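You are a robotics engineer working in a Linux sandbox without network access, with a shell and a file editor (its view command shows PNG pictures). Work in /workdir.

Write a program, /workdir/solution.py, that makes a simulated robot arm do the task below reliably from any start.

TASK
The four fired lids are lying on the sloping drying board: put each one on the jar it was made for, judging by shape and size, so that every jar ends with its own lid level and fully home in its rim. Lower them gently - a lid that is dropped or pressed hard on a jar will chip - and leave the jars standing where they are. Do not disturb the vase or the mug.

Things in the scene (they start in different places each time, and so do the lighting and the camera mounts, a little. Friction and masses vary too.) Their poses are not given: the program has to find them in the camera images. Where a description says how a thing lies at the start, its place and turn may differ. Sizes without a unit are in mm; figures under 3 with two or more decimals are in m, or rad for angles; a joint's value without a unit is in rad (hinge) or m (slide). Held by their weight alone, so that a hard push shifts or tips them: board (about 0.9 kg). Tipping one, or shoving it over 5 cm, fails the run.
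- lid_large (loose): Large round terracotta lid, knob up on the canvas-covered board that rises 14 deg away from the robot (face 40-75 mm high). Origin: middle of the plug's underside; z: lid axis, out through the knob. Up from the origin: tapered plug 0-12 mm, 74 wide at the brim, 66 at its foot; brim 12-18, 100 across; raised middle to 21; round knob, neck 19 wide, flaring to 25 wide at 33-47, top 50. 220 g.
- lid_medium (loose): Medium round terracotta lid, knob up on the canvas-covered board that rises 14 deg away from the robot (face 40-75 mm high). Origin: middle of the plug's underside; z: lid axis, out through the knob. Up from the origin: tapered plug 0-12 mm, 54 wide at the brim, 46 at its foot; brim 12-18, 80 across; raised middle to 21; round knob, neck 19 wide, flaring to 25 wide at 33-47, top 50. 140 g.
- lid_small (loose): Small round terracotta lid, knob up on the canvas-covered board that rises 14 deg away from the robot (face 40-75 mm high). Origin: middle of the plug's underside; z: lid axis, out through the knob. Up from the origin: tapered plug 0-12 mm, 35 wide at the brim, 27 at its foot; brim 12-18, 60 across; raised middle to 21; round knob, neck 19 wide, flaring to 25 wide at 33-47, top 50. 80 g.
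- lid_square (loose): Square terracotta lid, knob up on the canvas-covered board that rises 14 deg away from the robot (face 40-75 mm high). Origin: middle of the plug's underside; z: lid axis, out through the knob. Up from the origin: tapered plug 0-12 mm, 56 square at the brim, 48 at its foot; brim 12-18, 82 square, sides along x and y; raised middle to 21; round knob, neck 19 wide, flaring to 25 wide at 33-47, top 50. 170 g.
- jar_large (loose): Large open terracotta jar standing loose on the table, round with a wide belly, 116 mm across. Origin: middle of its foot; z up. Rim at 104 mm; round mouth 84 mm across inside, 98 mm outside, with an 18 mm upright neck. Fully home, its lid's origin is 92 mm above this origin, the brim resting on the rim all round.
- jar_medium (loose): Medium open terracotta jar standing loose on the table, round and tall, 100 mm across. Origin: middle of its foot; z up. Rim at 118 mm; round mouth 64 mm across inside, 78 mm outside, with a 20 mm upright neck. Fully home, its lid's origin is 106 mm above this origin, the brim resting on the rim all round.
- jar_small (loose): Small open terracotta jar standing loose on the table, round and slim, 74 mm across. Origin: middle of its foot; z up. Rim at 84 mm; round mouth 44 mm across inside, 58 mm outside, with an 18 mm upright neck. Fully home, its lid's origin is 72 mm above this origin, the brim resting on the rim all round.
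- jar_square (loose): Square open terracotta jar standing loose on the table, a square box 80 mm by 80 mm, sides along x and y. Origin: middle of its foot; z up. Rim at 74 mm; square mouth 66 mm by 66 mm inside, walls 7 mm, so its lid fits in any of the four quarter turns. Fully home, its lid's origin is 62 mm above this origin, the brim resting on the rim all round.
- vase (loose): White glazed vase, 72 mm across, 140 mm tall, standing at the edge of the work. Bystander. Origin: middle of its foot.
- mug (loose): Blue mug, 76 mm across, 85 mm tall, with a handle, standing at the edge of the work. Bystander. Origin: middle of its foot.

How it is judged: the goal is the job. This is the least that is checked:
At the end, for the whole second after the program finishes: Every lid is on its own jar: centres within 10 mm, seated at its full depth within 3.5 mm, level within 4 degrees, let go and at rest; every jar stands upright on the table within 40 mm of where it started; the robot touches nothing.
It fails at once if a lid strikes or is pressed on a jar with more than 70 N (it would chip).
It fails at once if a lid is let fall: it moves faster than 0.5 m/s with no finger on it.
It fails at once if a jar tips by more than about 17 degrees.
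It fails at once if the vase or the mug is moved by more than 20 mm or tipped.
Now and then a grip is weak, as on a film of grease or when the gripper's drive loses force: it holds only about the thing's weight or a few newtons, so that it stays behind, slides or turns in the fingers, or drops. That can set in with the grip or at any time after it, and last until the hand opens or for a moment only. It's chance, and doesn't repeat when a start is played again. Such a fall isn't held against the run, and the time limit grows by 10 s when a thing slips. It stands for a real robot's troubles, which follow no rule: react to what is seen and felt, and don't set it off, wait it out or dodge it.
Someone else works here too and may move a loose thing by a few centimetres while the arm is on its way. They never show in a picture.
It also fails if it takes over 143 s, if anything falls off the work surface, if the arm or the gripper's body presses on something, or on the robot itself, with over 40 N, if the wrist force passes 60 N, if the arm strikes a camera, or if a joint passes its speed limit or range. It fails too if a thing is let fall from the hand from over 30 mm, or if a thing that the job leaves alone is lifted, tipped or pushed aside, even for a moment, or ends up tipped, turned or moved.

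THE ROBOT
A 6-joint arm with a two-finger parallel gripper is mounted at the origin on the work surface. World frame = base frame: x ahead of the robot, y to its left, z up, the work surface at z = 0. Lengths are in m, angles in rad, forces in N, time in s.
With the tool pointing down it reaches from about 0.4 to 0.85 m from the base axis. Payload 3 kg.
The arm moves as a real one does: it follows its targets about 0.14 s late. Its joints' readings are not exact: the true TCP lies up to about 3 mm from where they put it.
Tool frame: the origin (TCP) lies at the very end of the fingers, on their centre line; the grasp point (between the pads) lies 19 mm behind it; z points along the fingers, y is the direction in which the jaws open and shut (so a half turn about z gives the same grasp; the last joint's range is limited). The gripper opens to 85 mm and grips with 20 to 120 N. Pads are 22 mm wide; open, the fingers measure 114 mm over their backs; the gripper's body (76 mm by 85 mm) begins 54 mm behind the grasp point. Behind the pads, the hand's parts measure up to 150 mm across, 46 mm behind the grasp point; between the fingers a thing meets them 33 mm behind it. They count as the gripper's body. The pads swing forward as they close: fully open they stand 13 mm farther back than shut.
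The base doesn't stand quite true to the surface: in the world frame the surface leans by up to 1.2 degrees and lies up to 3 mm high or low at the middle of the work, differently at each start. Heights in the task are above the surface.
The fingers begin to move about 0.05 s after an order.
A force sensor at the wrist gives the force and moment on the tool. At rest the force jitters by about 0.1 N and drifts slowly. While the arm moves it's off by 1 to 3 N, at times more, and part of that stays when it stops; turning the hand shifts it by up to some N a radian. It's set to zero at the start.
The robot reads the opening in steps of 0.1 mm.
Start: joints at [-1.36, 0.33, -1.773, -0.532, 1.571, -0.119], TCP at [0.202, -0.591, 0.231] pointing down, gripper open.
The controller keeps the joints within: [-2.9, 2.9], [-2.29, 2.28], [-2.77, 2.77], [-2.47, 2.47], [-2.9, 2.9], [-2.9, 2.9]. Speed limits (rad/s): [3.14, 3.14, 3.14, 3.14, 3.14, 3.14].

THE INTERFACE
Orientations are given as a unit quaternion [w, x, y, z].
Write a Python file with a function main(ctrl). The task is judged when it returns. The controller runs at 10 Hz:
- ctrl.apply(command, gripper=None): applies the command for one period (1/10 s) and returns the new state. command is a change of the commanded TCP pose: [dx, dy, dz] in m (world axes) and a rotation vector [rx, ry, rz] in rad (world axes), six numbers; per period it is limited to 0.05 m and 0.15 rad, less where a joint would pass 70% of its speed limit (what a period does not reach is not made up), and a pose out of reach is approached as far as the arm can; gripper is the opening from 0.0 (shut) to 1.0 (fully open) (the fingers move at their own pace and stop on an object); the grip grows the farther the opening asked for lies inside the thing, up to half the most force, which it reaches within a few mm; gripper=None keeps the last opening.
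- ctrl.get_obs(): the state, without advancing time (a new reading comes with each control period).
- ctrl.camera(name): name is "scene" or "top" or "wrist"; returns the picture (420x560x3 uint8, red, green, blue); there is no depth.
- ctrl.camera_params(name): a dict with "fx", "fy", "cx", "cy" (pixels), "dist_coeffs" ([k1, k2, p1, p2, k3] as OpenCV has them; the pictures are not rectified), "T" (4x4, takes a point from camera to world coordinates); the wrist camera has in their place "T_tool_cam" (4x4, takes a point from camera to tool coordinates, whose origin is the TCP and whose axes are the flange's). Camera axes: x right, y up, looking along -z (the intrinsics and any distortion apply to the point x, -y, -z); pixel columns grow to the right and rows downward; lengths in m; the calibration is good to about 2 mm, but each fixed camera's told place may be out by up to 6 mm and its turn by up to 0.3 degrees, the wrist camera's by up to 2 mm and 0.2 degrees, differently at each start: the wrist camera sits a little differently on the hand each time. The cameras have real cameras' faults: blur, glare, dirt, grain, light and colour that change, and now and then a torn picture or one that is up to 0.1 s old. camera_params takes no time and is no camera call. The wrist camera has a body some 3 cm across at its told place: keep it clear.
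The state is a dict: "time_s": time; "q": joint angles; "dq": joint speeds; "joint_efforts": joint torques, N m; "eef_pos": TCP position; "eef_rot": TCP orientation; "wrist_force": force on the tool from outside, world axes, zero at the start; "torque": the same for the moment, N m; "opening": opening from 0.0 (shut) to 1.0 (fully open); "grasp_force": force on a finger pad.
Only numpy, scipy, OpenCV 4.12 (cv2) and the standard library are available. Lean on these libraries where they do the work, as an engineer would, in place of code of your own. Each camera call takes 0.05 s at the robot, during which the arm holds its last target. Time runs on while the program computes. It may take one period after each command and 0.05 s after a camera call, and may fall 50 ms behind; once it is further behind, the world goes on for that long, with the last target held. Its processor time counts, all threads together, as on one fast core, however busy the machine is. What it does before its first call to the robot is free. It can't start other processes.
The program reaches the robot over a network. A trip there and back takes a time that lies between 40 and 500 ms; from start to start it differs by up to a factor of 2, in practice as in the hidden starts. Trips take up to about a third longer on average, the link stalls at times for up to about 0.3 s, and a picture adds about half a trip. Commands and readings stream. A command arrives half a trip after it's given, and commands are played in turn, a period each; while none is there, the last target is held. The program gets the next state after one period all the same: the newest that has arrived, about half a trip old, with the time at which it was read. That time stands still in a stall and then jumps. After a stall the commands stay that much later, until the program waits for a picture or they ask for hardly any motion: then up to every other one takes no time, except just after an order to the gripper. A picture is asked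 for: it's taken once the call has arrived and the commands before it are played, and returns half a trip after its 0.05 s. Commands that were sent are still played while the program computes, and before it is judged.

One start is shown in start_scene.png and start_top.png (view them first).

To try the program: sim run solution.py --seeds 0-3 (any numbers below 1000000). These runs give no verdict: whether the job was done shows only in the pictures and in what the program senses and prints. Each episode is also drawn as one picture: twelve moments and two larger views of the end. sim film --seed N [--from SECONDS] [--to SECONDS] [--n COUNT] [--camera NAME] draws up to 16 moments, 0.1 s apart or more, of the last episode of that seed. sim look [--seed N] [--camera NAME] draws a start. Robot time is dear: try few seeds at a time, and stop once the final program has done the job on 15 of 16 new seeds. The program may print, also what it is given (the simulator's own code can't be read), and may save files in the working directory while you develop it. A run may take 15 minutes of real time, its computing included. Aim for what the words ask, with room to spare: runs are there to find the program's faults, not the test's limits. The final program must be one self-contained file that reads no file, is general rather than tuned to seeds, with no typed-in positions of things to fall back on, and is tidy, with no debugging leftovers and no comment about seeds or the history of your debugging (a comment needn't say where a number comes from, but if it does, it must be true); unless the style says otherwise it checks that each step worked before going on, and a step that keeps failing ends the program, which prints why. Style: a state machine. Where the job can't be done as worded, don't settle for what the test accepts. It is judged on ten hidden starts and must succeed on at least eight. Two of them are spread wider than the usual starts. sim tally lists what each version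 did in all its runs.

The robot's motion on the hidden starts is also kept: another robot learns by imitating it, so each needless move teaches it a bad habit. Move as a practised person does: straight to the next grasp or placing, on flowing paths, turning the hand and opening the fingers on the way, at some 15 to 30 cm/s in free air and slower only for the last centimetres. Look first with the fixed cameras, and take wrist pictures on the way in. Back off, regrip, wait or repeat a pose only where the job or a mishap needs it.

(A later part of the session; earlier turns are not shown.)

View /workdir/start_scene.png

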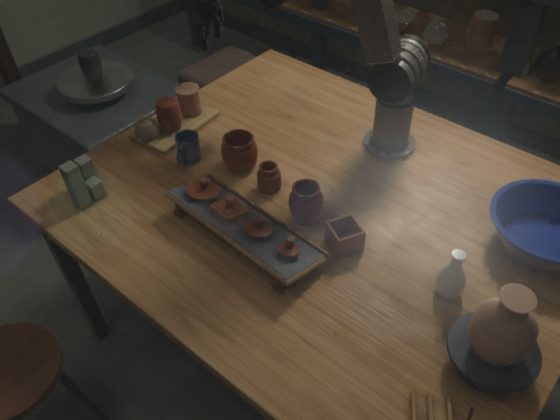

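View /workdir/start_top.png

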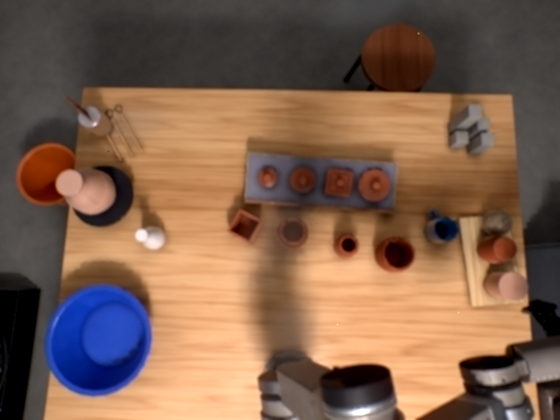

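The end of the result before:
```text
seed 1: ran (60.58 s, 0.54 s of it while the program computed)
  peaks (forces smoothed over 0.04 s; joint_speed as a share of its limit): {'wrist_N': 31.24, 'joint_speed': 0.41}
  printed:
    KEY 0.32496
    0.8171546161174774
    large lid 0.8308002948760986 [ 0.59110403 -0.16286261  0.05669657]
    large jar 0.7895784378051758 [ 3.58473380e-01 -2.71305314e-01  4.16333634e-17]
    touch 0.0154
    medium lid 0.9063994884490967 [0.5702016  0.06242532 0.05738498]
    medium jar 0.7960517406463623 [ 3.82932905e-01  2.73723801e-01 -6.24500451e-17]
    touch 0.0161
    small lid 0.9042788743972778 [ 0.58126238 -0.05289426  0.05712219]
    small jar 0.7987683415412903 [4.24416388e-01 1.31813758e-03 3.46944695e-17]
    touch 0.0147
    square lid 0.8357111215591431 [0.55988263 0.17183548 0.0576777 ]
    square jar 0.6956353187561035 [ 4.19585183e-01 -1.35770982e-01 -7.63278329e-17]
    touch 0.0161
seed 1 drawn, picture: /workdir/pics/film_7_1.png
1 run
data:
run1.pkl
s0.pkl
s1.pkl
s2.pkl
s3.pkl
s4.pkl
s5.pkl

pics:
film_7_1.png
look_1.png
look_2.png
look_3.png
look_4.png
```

```bash
cd /workdir; mv data/run1.pkl data/ex1.pkl; cat > t4.py <<'E'
import pickle,cv2,numpy as np
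np.set_printoptions(precision=2,suppress=True,linewidth=200)
d=pickle.load(open('data/ex1.pkl','rb'))
W=[p for p in d['pics'] if p['name']=='wrist']
print(len(W))
cv2.imwrite('m.png',np.vstack([np.hstack([W[8*i+k]['im'] for k in(2,4,5,7)]) for i in range(4)])[...,::-1])
for p in W[:8]: print(p['k'],p['before']['time_s'],p['after']['time_s'],p['before']['eef_pos']*1e3,p['after']['eef_pos']*1e3)
c=d['pics'][0]['before']['eef_pos'].copy()
for i,(cmd,g,o) in enumerate(d['log'][:150]):
    c+=cmd[:3]
    print(i,'%.2f'%o['time_s'],g,cmd[:3]*1e3,(o['eef_pos']-c)*1e3,'z%.2f'%(o['eef_pos'][2]*1e3),o['wrist_force'],o['torque'],'%.1f %.1f'%(o['opening']*85,o['grasp_force']))
E
python3 t4.py
```

View /workdir/m.png

View /workdir/pics/film_7_1.png

```text
32
35 4.0333 4.175 [ 567.6  -162.97  150.68] [ 568.82 -161.96  139.37]
35 4.175 4.3 [ 568.82 -161.96  139.37] [ 569.09 -161.65  136.59]
35 4.3 4.425 [ 569.09 -161.65  136.59] [ 569.   -162.03  136.12]
64 7.325 7.4583 [ 585.21 -163.86   82.88] [ 585.2  -163.84   82.89]
87 9.7583 9.9 [ 355.33 -267.14  181.22] [ 355.33 -267.36  179.39]
93 10.5 10.6417 [ 355.29 -267.5   159.37] [ 355.34 -267.55  158.66]
126 14.1917 14.325 [ 359.27 -272.45  121.73] [ 359.25 -272.43  121.71]
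136 15.325 15.4667 [ 355.88 -268.88  153.06] [ 356.25 -269.24  161.82]
0 0.63 0.6 [ 1.17  1.44 -0.05] [-1.16 -1.44  0.06] z230.74 [-0.02  0.05 -0.06] [-0.02  0.01  0.  ] 85.0 0.0
1 0.73 0.6 [ 3.48  4.31 -0.14] [-4.65 -5.75  0.18] z230.73 [-0.03  0.03 -0.03] [ 0. -0.  0.] 72.9 0.0
2 0.83 0.6 [ 5.76  7.12 -0.23] [-10.25 -11.41   0.59] z230.90 [-0.57 -0.17 -0.16] [-0.01  0.03 -0.  ] 58.7 0.0
3 0.93 0.6 [ 7.95  9.84 -0.32] [-14.84 -16.72   0.92] z230.91 [-0.94 -0.17 -0.24] [-0.02  0.02 -0.  ] 51.0 0.0
4 1.03 0.6 [10.03 12.42 -0.4 ] [-17.97 -21.42   1.14] z230.73 [-0.56 -0.72  0.85] [-0.03  0.02  0.  ] 51.0 0.0
5 1.13 0.6 [11.98 14.83 -0.48] [-21.15 -25.98   1.33] z230.44 [-0.76  0.1  -0.25] [-0.02  0.02  0.01] 51.0 0.0
6 1.23 0.6 [13.77 17.04 -0.55] [-24.45 -30.43   1.54] z230.10 [-0.34  0.3   0.  ] [-0.01  0.02  0.  ] 51.0 0.0
7 1.33 0.6 [15.37 19.03 -0.62] [-27.68 -34.63   1.73] z229.68 [ 0.7  -0.12  0.66] [-0.01  0.03  0.01] 51.0 0.0
8 1.43 0.6 [16.76 20.75 -0.67] [-30.53 -38.36   1.86] z229.13 [ 1.76  1.13 -1.12] [-0.    0.04 -0.  ] 51.0 0.0
9 1.53 0.6 [17.93 22.2  -0.72] [-33.02 -41.63   2.01] z228.56 [-0.39  0.76  0.3 ] [0.01 0.04 0.02] 51.0 0.0
10 1.63 0.6 [18.86 23.34 -0.76] [-35.04 -44.33   2.13] z227.92 [-0.59  1.08 -0.77] [ 0.    0.04 -0.  ] 51.0 0.0
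11 1.73 0.6 [19.53 24.17 -0.78] [-36.58 -46.41   2.18] z227.20 [-0.11  0.81 -0.51] [0.   0.05 0.  ] 51.0 0.0
12 1.83 0.6 [19.93 24.67 -0.8 ] [-37.67 -47.89   2.22] z226.44 [0.34 0.99 1.82] [0.02 0.04 0.01] 51.0 0.0
13 1.93 0.6 [20.07 24.84 -0.8 ] [-38.28 -48.73   2.22] z225.63 [ 1.53  1.22 -0.23] [0.01 0.07 0.01] 51.0 0.0
14 2.03 0.6 [19.93 24.67 -0.8 ] [-38.33 -48.9    2.24] z224.85 [0.14 1.32 0.07] [0.02 0.07 0.02] 51.0 0.0
15 2.13 0.6 [19.53 24.17 -0.78] [-37.89 -48.43   2.26] z224.09 [-0.94  2.38 -0.26] [0.02 0.08 0.01] 51.0 0.0
16 2.23 0.6 [18.86 23.34 -0.76] [-36.99 -47.31   2.26] z223.33 [ 2.28  1.39 -0.8 ] [0.02 0.1  0.02] 51.0 0.0
17 2.33 0.6 [17.93 22.2  -0.72] [-35.46 -45.66   4.26] z224.61 [0.6  0.96 0.37] [0.03 0.11 0.01] 51.0 0.0
18 2.43 0.6 [16.76 20.75 -0.67] [-33.31 -43.47   6.51] z226.19 [-0.2   0.02  0.32] [0.03 0.11 0.03] 51.0 0.0
19 2.53 0.6 [15.37 19.03 -0.62] [-30.97 -40.46   6.74] z225.80 [-0.09  2.27  0.44] [0.03 0.12 0.02] 51.0 0.0
20 2.63 0.6 [13.77 17.04 -0.55] [-28.75 -36.47   5.89] z224.40 [0.75 1.51 0.94] [0.01 0.12 0.01] 51.0 0.0
21 2.73 0.6 [11.98 14.83 -0.48] [-27.33 -31.19   3.31] z221.35 [0.27 0.9  1.11] [0.02 0.13 0.03] 51.0 0.0
22 2.83 0.6 [10.03 12.42 -0.4 ] [-24.8  -26.18   1.92] z219.55 [0.56 1.44 0.55] [0.01 0.14 0.03] 51.0 0.0
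23 2.93 0.6 [ 7.95  9.84 -0.32] [-21.03 -21.41   1.85] z219.16 [-0.14  1.63  1.02] [0.02 0.15 0.02] 51.0 0.0
24 3.03 0.6 [ 5.76  7.12 -0.23] [-16.28 -16.6    1.84] z218.92 [0.8  1.34 0.07] [0.   0.15 0.03] 51.0 0.0
25 3.13 0.6 [ 3.48  4.31 -0.14] [-11.04 -11.63   1.5 ] z218.44 [-0.12  1.74  0.69] [-0.    0.16  0.03] 51.0 0.0
26 3.23 0.6 [ 1.17  1.44 -0.05] [-6.02 -6.32  1.03] z217.93 [ 0.78  1.9  -0.49] [0.   0.13 0.02] 51.0 0.0
27 3.33 None [ 0.78  0.08 -3.14] [-3.11 -2.42  3.84] z217.59 [-0.16  1.73 -0.08] [0.   0.16 0.03] 51.0 0.0
28 3.43 None [ 2.22  0.23 -8.94] [-3.38 -0.97 11.61] z216.43 [0.28 1.58 0.86] [-0.01  0.15  0.03] 51.0 0.0
29 3.53 None [  3.32   0.35 -13.38] [-4.53 -1.   21.05] z212.49 [-0.83  1.68  0.42] [-0.01  0.18  0.03] 51.0 0.0
30 3.63 None [  3.91   0.41 -15.78] [-4.71 -1.65 29.23] z204.89 [ 0.31  1.41 -0.07] [-0.01  0.16  0.02] 51.0 0.0
31 3.73 None [  3.91   0.41 -15.78] [-3.98 -2.28 33.65] z193.53 [0.46 1.78 0.24] [-0.01  0.16  0.04] 51.0 0.0
32 3.83 None [  3.32   0.35 -13.38] [-2.82 -2.42 32.71] z179.21 [0.1  1.57 0.05] [-0.02  0.16  0.05] 51.0 0.0
33 3.93 None [ 2.22  0.23 -8.94] [-1.55 -2.   26.52] z164.08 [-0.63  1.63 -1.35] [-0.01  0.17  0.02] 51.0 0.0
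34 4.03 None [ 0.78  0.08 -3.14] [-0.18 -1.16 16.26] z150.68 [ 0.15  2.37 -0.64] [-0.01  0.17  0.03] 51.0 0.0
35 4.53 None [ 0.7  -0.1  -2.02] [ 0.47 -0.23  3.56] z135.96 [0.26 1.52 0.29] [-0.02  0.15  0.01] 51.0 0.0
36 4.62 None [ 1.97 -0.28 -5.67] [-1.53  0.06  8.14] z134.87 [0.43 1.33 0.67] [-0.02  0.16  0.02] 51.0 0.0
37 4.72 None [ 2.84 -0.4  -8.19] [-4.39  0.75 12.54] z131.08 [0.34 1.41 0.98] [-0.01  0.16  0.03] 51.0 0.0
38 4.83 None [ 3.16 -0.45 -9.09] [-7.28  1.69 14.27] z123.72 [-0.05  1.93 -0.04] [-0.01  0.19  0.04] 51.0 0.0
39 4.92 None [ 2.84 -0.4  -8.19] [-6.88  1.39 15.23] z116.49 [-0.06  1.52 -0.07] [-0.01  0.16  0.03] 51.0 0.0
40 5.03 None [ 1.97 -0.28 -5.67] [-5.37  0.91 13.  ] z108.59 [0.2  1.25 0.3 ] [-0.01  0.17  0.04] 51.0 0.0
41 5.12 None [ 0.7  -0.1  -2.02] [-3.19  0.48  7.89] z101.46 [0.62 1.29 0.41] [-0.03  0.17  0.02] 51.0 0.0
42 5.22 None [0. 0. 0.] [-1.3   0.16  3.09] z96.65 [0.44 1.98 0.09] [-0.02  0.15  0.04] 51.0 0.0
43 5.33 None [0. 0. 0.] [-0.38 -0.01  1.07] z94.64 [-0.02  1.56  0.38] [-0.03  0.15  0.02] 51.0 0.0
44 5.42 None [ 0.24  0.03 -0.97] [-0.26 -0.12  1.59] z94.19 [0.14 1.44 0.31] [-0.02  0.16  0.02] 51.0 0.0
45 5.53 None [ 0.24  0.03 -0.97] [-0.26 -0.22  2.22] z93.84 [0.26 1.45 0.6 ] [-0.01  0.16  0.03] 51.0 0.0
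46 5.62 None [ 0.24  0.03 -0.97] [-0.28 -0.22  2.39] z93.05 [-0.16  1.62  0.42] [-0.02  0.15  0.03] 51.0 0.0
47 5.72 None [ 0.24  0.03 -0.97] [-0.28 -0.24  2.45] z92.13 [-0.02  1.54  0.33] [-0.02  0.16  0.02] 51.0 0.0
48 5.83 None [ 0.24  0.03 -0.97] [-0.3  -0.25  2.43] z91.14 [0.06 1.34 0.36] [-0.03  0.17  0.05] 51.0 0.0
49 5.92 None [ 0.24  0.03 -0.97] [-0.29 -0.26  2.43] z90.18 [-0.15  1.73  0.12] [-0.    0.17  0.04] 51.0 0.0
50 6.03 None [ 0.24  0.03 -0.97] [-0.27 -0.24  2.46] z89.24 [-0.01  1.44  0.27] [-0.01  0.15  0.03] 51.0 0.0
51 6.12 None [ 0.24  0.03 -0.97] [-0.28 -0.21  2.43] z88.23 [0.15 1.65 0.26] [-0.01  0.15  0.03] 51.0 0.0
52 6.22 None [ 0.24  0.03 -0.97] [-0.27 -0.26  2.46] z87.30 [-0.06  1.8   0.4 ] [-0.02  0.16  0.04] 51.0 0.0
53 6.33 None [ 0.24  0.03 -0.97] [-0.28 -0.22  2.43] z86.30 [-0.16  1.61  0.11] [-0.02  0.16  0.03] 51.0 0.0
54 6.42 None [ 0.24  0.03 -0.97] [-0.28 -0.23  2.43] z85.32 [0.2  1.79 0.45] [-0.02  0.17  0.03] 51.0 0.0
55 6.53 None [ 0.24  0.03 -0.97] [-0.28 -0.26  2.44] z84.37 [0.38 1.33 0.3 ] [-0.02  0.17  0.04] 51.0 0.0
56 6.62 0.15 [0. 0. 0.] [-0.05 -0.21  1.44] z83.37 [0.46 1.64 0.28] [-0.01  0.16  0.03] 51.0 0.0
57 6.72 0.15 [0. 0. 0.] [ 0.1  -0.2   0.81] z82.74 [0.25 1.41 0.42] [-0.02  0.16  0.02] 39.0 0.0
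58 6.83 0.15 [0. 0. 0.] [ 0.16 -0.25  0.67] z82.60 [-1.84  7.23  5.18] [0.8  0.37 0.24] 24.2 10.6
59 6.92 0.15 [0. 0. 0.] [ 0.38 -0.31  0.96] z82.88 [-1.93  2.4   4.  ] [0.14 0.41 0.07] 22.4 58.6
60 7.03 0.15 [0. 0. 0.] [ 0.37 -0.3   0.97] z82.89 [-2.03  2.39  4.01] [0.14 0.41 0.08] 22.4 58.6
61 7.12 0.15 [0. 0. 0.] [ 0.35 -0.29  0.93] z82.86 [-1.91  2.36  4.08] [0.13 0.39 0.07] 22.4 58.6
62 7.22 0.15 [0. 0. 0.] [ 0.36 -0.28  0.96] z82.88 [-1.9   2.3   3.99] [0.12 0.41 0.08] 22.4 58.6
63 7.33 0.15 [0. 0. 0.] [ 0.36 -0.34  0.96] z82.88 [-1.9   2.33  3.99] [0.14 0.39 0.06] 22.4 58.6
64 7.56 None [-2.1  -0.22  8.45] [ 2.46 -0.09 -7.49] z82.89 [-1.94  2.29  3.99] [0.14 0.41 0.07] 22.4 58.6
65 7.66 None [-5.72 -0.6  23.08] [  8.31   0.43 -29.05] z84.41 [-0.3   1.14 -3.61] [-0.03  0.32  0.03] 22.4 58.9
66 7.76 None [-7.82 -0.82 31.53] [ 14.98   1.75 -47.47] z97.52 [ 0.56  0.21 -1.71] [-0.05  0.26  0.  ] 22.4 58.9
67 7.86 None [-7.82 -0.82 31.53] [ 18.29   3.59 -55.55] z120.98 [-0.38  2.02 -2.85] [-0.01  0.26  0.03] 22.4 58.9
68 7.96 None [-5.72 -0.6  23.08] [ 17.59   3.31 -49.17] z150.44 [ 0.85  2.5  -0.43] [-0.01  0.25  0.03] 22.4 58.9
69 8.06 None [-2.1  -0.22  8.45] [ 13.24   2.54 -30.65] z177.42 [-0.84  3.11 -0.91] [-0.04  0.26  0.02] 22.4 58.9
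70 8.16 None [-4.02 -2.04 -0.08] [ 11.62   4.28 -11.9 ] z196.08 [ 0.66  1.34 -0.74] [-0.01  0.27  0.04] 22.4 58.9
71 8.26 None [-11.73  -5.95  -0.24] [19.55  9.26 -2.45] z205.29 [ 0.98  1.43 -0.5 ] [-0.    0.15  0.04] 22.4 58.9
72 8.36 None [-18.49  -9.37  -0.38] [30.34 15.23  0.28] z207.64 [ 0.33  1.86 -1.67] [0.02 0.2  0.02] 22.4 58.9
73 8.46 None [-23.75 -12.04  -0.49] [40.86 20.9   1.12] z207.99 [ 0.82  1.9  -1.99] [-0.    0.19  0.03] 22.4 58.9
74 8.56 None [-27.09 -13.74  -0.55] [49.91 25.38  1.92] z208.24 [ 0.5   2.45 -2.02] [-0.01  0.16  0.03] 22.4 58.9
75 8.66 None [-28.24 -14.32  -0.58] [54.98 27.3   2.24] z207.99 [-0.19  2.09 -2.27] [-0.    0.16  0.03] 22.4 58.9
76 8.76 None [-27.09 -13.74  -0.55] [55.89 27.29  2.37] z207.55 [ 1.34  1.35 -2.05] [-0.02  0.14  0.02] 22.4 58.9
77 8.86 None [-23.75 -12.04  -0.49] [52.46 25.26  2.36] z207.06 [ 0.17  0.31 -1.15] [-0.01  0.13  0.01] 22.4 58.9
78 8.96 None [-18.49  -9.37  -0.38] [44.94 21.35  2.2 ] z206.52 [-0.58  1.37 -1.81] [-0.03  0.13  0.02] 22.4 58.9
79 9.06 None [-11.73  -5.95  -0.24] [33.97 15.85  1.97] z206.05 [ 0.91  0.65 -2.41] [-0.04  0.11  0.02] 22.4 58.9
80 9.16 None [-4.02 -2.04 -0.08] [20.41  9.15  1.66] z205.66 [-0.18  1.3  -1.35] [-0.03  0.08  0.03] 22.4 58.9
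81 9.26 None [ 0.    0.   -3.81] [8.65 3.49 4.95] z205.15 [-0.08  1.47 -1.55] [-0.02  0.09  0.04] 22.4 58.9
82 9.36 None [ 0.    0.   -9.19] [ 3.06  1.2  12.43] z203.43 [ 0.16  0.61 -1.69] [-0.05  0.03  0.02] 22.4 58.9
83 9.46 None [ 0.    0.   -9.19] [ 0.48  1.18 17.54] z199.35 [ 0.11  1.95 -1.63] [0.01 0.02 0.03] 22.4 58.9
84 9.56 None [ 0.    0.   -3.81] [ 0.32  0.58 14.2 ] z192.20 [ 0.66  1.95 -1.63] [-0.    0.01  0.02] 22.4 58.9
85 9.66 None [0. 0. 0.] [0.1  0.56 7.09] z185.09 [ 0.49  1.23 -2.17] [0.02 0.01 0.02] 22.4 58.9
86 9.76 None [0. 0. 0.] [0.16 0.26 3.22] z181.22 [ 0.36  1.48 -1.74] [ 0.02 -0.    0.03] 22.4 58.9
87 10.00 None [ 0.    0.   -2.93] [ 0.18 -0.06  3.89] z178.96 [ 0.27  1.53 -1.85] [0.   0.01 0.03] 22.4 58.9
88 10.10 None [ 0.    0.   -7.07] [ 0.21 -0.13  9.58] z177.58 [ 0.72  1.47 -1.41] [-0.01  0.    0.03] 22.4 58.9
89 10.20 None [ 0.    0.   -7.07] [ 0.25 -0.19 12.55] z173.48 [ 0.65  1.7  -1.03] [ 0.   -0.    0.02] 22.4 58.9
90 10.30 None [ 0.    0.   -2.93] [ 0.22 -0.18  9.18] z167.18 [ 1.3   1.03 -1.96] [ 0.02 -0.    0.04] 22.4 58.9
91 10.40 None [0. 0. 0.] [ 0.15 -0.1   3.87] z161.87 [ 0.64  1.45 -2.27] [-0.   -0.01  0.03] 22.4 58.9
92 10.50 None [0. 0. 0.] [ 0.13 -0.1   1.37] z159.37 [ 0.73  1.72 -1.9 ] [0.01 0.01 0.04] 22.4 58.9
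93 10.99 None [ 0.48 -0.57 -3.22] [-0.28  0.4   3.76] z158.54 [ 0.75  1.5  -1.43] [ 0.   -0.02  0.03] 22.4 58.9
94 11.09 None [ 1.17 -1.38 -7.78] [-1.18  1.48 10.33] z157.33 [ 0.16  1.41 -1.19] [0.01 0.   0.02] 22.4 58.9
95 11.19 None [ 1.17 -1.38 -7.78] [-1.61  2.09 13.75] z152.98 [ 0.14  1.74 -1.15] [ 0.01 -0.01  0.02] 22.4 58.9
96 11.29 None [ 0.48 -0.57 -3.22] [-1.12  1.64 10.48] z146.48 [ 0.34  1.69 -1.83] [ 0.   -0.01  0.02] 22.4 58.9
97 11.39 None [0. 0. 0.] [-0.3   0.76  4.58] z140.58 [ 0.77  1.31 -2.46] [ 0.   -0.01  0.02] 22.4 58.9
98 11.49 None [0. 0. 0.] [-0.08  0.06  1.57] z137.57 [ 0.56  1.26 -2.2 ] [0.   0.   0.03] 22.4 58.9
99 11.59 None [-0.  -0.  -0.7] [-0.01 -0.26  1.48] z136.78 [ 0.36  1.47 -1.84] [0.01 0.   0.03] 22.4 58.9
100 11.69 None [-0.  -0.  -0.7] [ 0.06 -0.38  1.82] z136.42 [ 0.35  1.43 -1.98] [0.01 0.01 0.02] 22.4 58.9
101 11.79 None [-0.  -0.  -0.7] [ 0.08 -0.4   1.94] z135.84 [ 0.49  1.52 -1.95] [0.01 0.01 0.03] 22.4 58.9
102 11.89 None [-0.  -0.  -0.7] [ 0.07 -0.37  1.93] z135.13 [ 0.46  1.49 -1.72] [-0.    0.    0.02] 22.4 58.9
103 11.99 None [-0.  -0.  -0.7] [ 0.06 -0.38  1.94] z134.44 [ 0.65  1.13 -1.8 ] [0.01 0.   0.02] 22.4 58.9
104 12.09 None [-0.  -0.  -0.7] [ 0.05 -0.36  1.91] z133.71 [ 0.65  1.35 -1.85] [-0.    0.    0.02] 22.4 58.9
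105 12.19 None [-0.  -0.  -0.7] [ 0.07 -0.37  1.93] z133.03 [ 0.37  1.57 -1.67] [ 0.   -0.    0.03] 22.4 58.9
106 12.29 None [-0.  -0.  -0.7] [ 0.06 -0.37  1.93] z132.33 [ 0.47  1.49 -1.52] [-0.   -0.    0.03] 22.4 58.9
107 12.39 None [-0.  -0.  -0.7] [ 0.05 -0.36  1.92] z131.62 [ 0.55  1.3  -1.75] [ 0.01 -0.01  0.02] 22.4 58.9
108 12.49 None [-0.  -0.  -0.7] [ 0.07 -0.35  1.91] z130.91 [ 0.25  1.52 -1.36] [0.01 0.   0.03] 22.4 58.9
109 12.59 None [-0.  -0.  -0.7] [ 0.06 -0.37  1.93] z130.23 [ 0.48  1.89 -1.48] [ 0.   -0.    0.03] 22.4 58.9
110 12.69 None [-0.  -0.  -0.7] [ 0.06 -0.35  1.91] z129.51 [ 0.18  1.75 -1.28] [ 0.01 -0.01  0.03] 22.4 58.9
111 12.79 None [-0.  -0.  -0.7] [ 0.05 -0.34  1.91] z128.81 [ 0.11  1.57 -1.54] [0.01 0.01 0.03] 22.4 58.9
112 12.89 None [-0.  -0.  -0.7] [ 0.05 -0.36  1.92] z128.12 [ 0.55  1.56 -1.75] [ 0.   -0.01  0.05] 22.4 58.9
113 12.99 None [-0.  -0.  -0.7] [ 0.04 -0.34  1.89] z127.39 [ 0.65  1.31 -1.64] [-0.    0.01  0.02] 22.4 58.9
114 13.09 None [-0.  -0.  -0.7] [ 0.05 -0.34  1.91] z126.71 [ 0.47  1.83 -1.77] [0.02 0.01 0.03] 22.4 58.9
115 13.19 None [-0.  -0.  -0.7] [ 0.04 -0.35  1.9 ] z126.00 [ 0.22  1.51 -1.7 ] [0.01 0.01 0.03] 22.4 58.9
116 13.29 None [-0.  -0.  -0.7] [ 0.05 -0.35  1.91] z125.31 [ 0.52  1.73 -1.62] [ 0.01 -0.    0.03] 22.4 58.9
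117 13.39 None [-0.  -0.  -0.7] [ 0.04 -0.36  1.91] z124.61 [ 0.43  1.66 -1.73] [0.01 0.   0.01] 22.4 58.9
118 13.49 None [-0.  -0.  -0.7] [ 0.05 -0.36  1.9 ] z123.90 [ 0.34  1.58 -1.59] [ 0.   -0.    0.03] 22.4 58.9
119 13.59 None [-0.  -0.  -0.7] [ 0.05 -0.34  1.9 ] z123.20 [ 0.49  1.34 -1.76] [ 0.01 -0.    0.02] 22.4 58.9
120 13.69 None [-0.  -0.  -0.7] [ 0.06 -0.38  1.93] z122.53 [ 0.58  1.53 -1.87] [-0.    0.    0.03] 22.4 58.9
121 13.79 None [-0.  -0.  -0.7] [ 0.12 -0.43  2.02] z121.92 [-0.18  2.17  1.72] [0.22 0.18 0.05] 22.4 59.3
122 13.89 None [0. 0. 0.] [ 0.45 -0.79  1.88] z121.78 [-2.56  5.07 11.39] [0.85 0.61 0.05] 22.4 60.2
123 13.99 None [0. 0. 0.] [ 0.71 -1.04  1.85] z121.75 [-3.55  6.34 15.66] [1.09 0.81 0.06] 22.4 60.6
124 14.09 None [0. 0. 0.] [ 0.77 -1.11  1.81] z121.71 [-4.06  6.7  16.85] [1.16 0.86 0.06] 22.4 60.7
125 14.19 None [0. 0. 0.] [ 0.8  -1.14  1.83] z121.73 [-4.42  7.16 17.56] [1.26 0.94 0.07] 22.4 60.8
126 14.43 0.6 [0. 0. 0.] [ 0.79 -1.15  1.82] z121.72 [-4.42  7.26 17.55] [1.26 0.96 0.09] 22.4 60.8
127 14.53 0.6 [0. 0. 0.] [ 0.63 -0.98  1.36] z121.26 [ 0.17  1.85 -0.19] [ 0.02 -0.01  0.02] 35.7 0.0
128 14.62 0.6 [0. 0. 0.] [ 0.63 -0.97  1.29] z121.19 [0.4  1.7  0.03] [0.02 0.   0.02] 50.0 0.0
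129 14.72 0.6 [0. 0. 0.] [ 0.21 -0.51  0.84] z120.74 [ 0.4   1.6  -0.01] [0.01 0.01 0.02] 51.0 0.0
130 14.82 0.6 [0. 0. 0.] [ 0.14 -0.49  0.79] z120.69 [0.5  1.45 0.12] [ 0.01 -0.    0.03] 51.0 0.0
131 14.93 None [0.   0.   7.04] [ 0.17 -0.48 -6.25] z120.70 [0.5  1.48 0.09] [ 0.   -0.    0.03] 51.0 0.0
132 15.03 None [ 0.    0.   17.01] [ -0.86   0.59 -23.69] z120.26 [ 0.65  0.9  -1.03] [ 0.01 -0.    0.03] 51.0 0.0
133 15.12 None [ 0.    0.   17.01] [ -3.07   2.97 -35.07] z125.88 [ 0.08  1.5  -0.99] [0.01 0.   0.03] 51.0 0.0
134 15.22 None [0.   0.   7.04] [ -2.81   2.68 -27.99] z140.01 [ 0.33  1.45 -0.64] [-0.01  0.    0.01] 51.0 0.0
135 15.32 None [0. 0. 0.] [ -2.59   2.43 -14.94] z153.06 [0.63 1.29 0.04] [-0.   -0.01  0.02] 51.0 0.0
136 15.69 None [0.   0.   5.27] [-0.77  0.51 -6.58] z166.69 [ 0.36  1.6  -0.58] [ 0.01 -0.01  0.04] 51.0 0.0
137 15.79 None [ 0.    0.   12.73] [ -0.49   0.2  -16.46] z169.54 [ 0.4   1.72 -1.  ] [0.   0.01 0.02] 51.0 0.0
138 15.89 None [ 0.    0.   12.73] [ -0.27  -0.03 -21.71] z177.02 [ 0.39  1.46 -1.  ] [0.01 0.   0.03] 51.0 0.0
139 15.99 None [0.   0.   5.27] [ -0.09  -0.21 -15.92] z188.08 [0.33 1.16 0.21] [0.01 0.   0.01] 51.0 0.0
140 16.09 0.6 [1.29 2.52 0.11] [-1.32 -2.79 -6.71] z197.40 [0.03 0.91 0.08] [ 0.   -0.01  0.04] 51.0 0.0
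141 16.19 0.6 [3.84 7.48 0.32] [ -5.28 -10.08  -2.13] z202.30 [-0.43  0.58  0.13] [-0.06  0.05  0.02] 51.0 0.0
142 16.29 0.6 [ 6.28 12.22  0.52] [ -9.75 -19.39  -0.49] z204.46 [0.26 1.35 0.01] [-0.02  0.02  0.02] 51.0 0.0
143 16.39 0.6 [ 8.52 16.58  0.71] [-13.18 -29.59   1.6 ] z207.26 [0.76 0.81 1.02] [-0.07  0.01  0.02] 51.0 0.0
144 16.49 0.6 [10.5  20.44  0.87] [-17.46 -35.96  -0.05] z206.48 [-0.25  1.17 -0.5 ] [0.01 0.03 0.02] 51.0 0.0
145 16.59 0.6 [12.17 23.68  1.01] [-20.85 -42.89  -0.41] z207.13 [-0.26  1.54 -0.08] [-0.02  0.04  0.04] 51.0 0.0
146 16.69 0.6 [13.46 26.2   1.12] [-23.6  -48.76  -0.68] z207.98 [1.07 0.91 0.17] [-0.02  0.05  0.02] 51.0 0.0
147 16.79 0.6 [14.35 27.92  1.19] [-25.63 -53.27  -0.88] z208.98 [ 0.08  1.4  -0.1 ] [-0.01  0.05  0.02] 51.0 0.0
148 16.89 0.6 [14.79 28.8   1.23] [-26.71 -56.33   0.64] z211.72 [ 1.03  1.17 -0.11] [-0.02  0.05  0.02] 51.0 0.0
149 16.99 0.6 [14.79 28.8   1.23] [-26.8  -57.75   2.48] z214.79 [-0.35  1.55  1.28] [0.   0.07 0.03] 51.0 0.0
```

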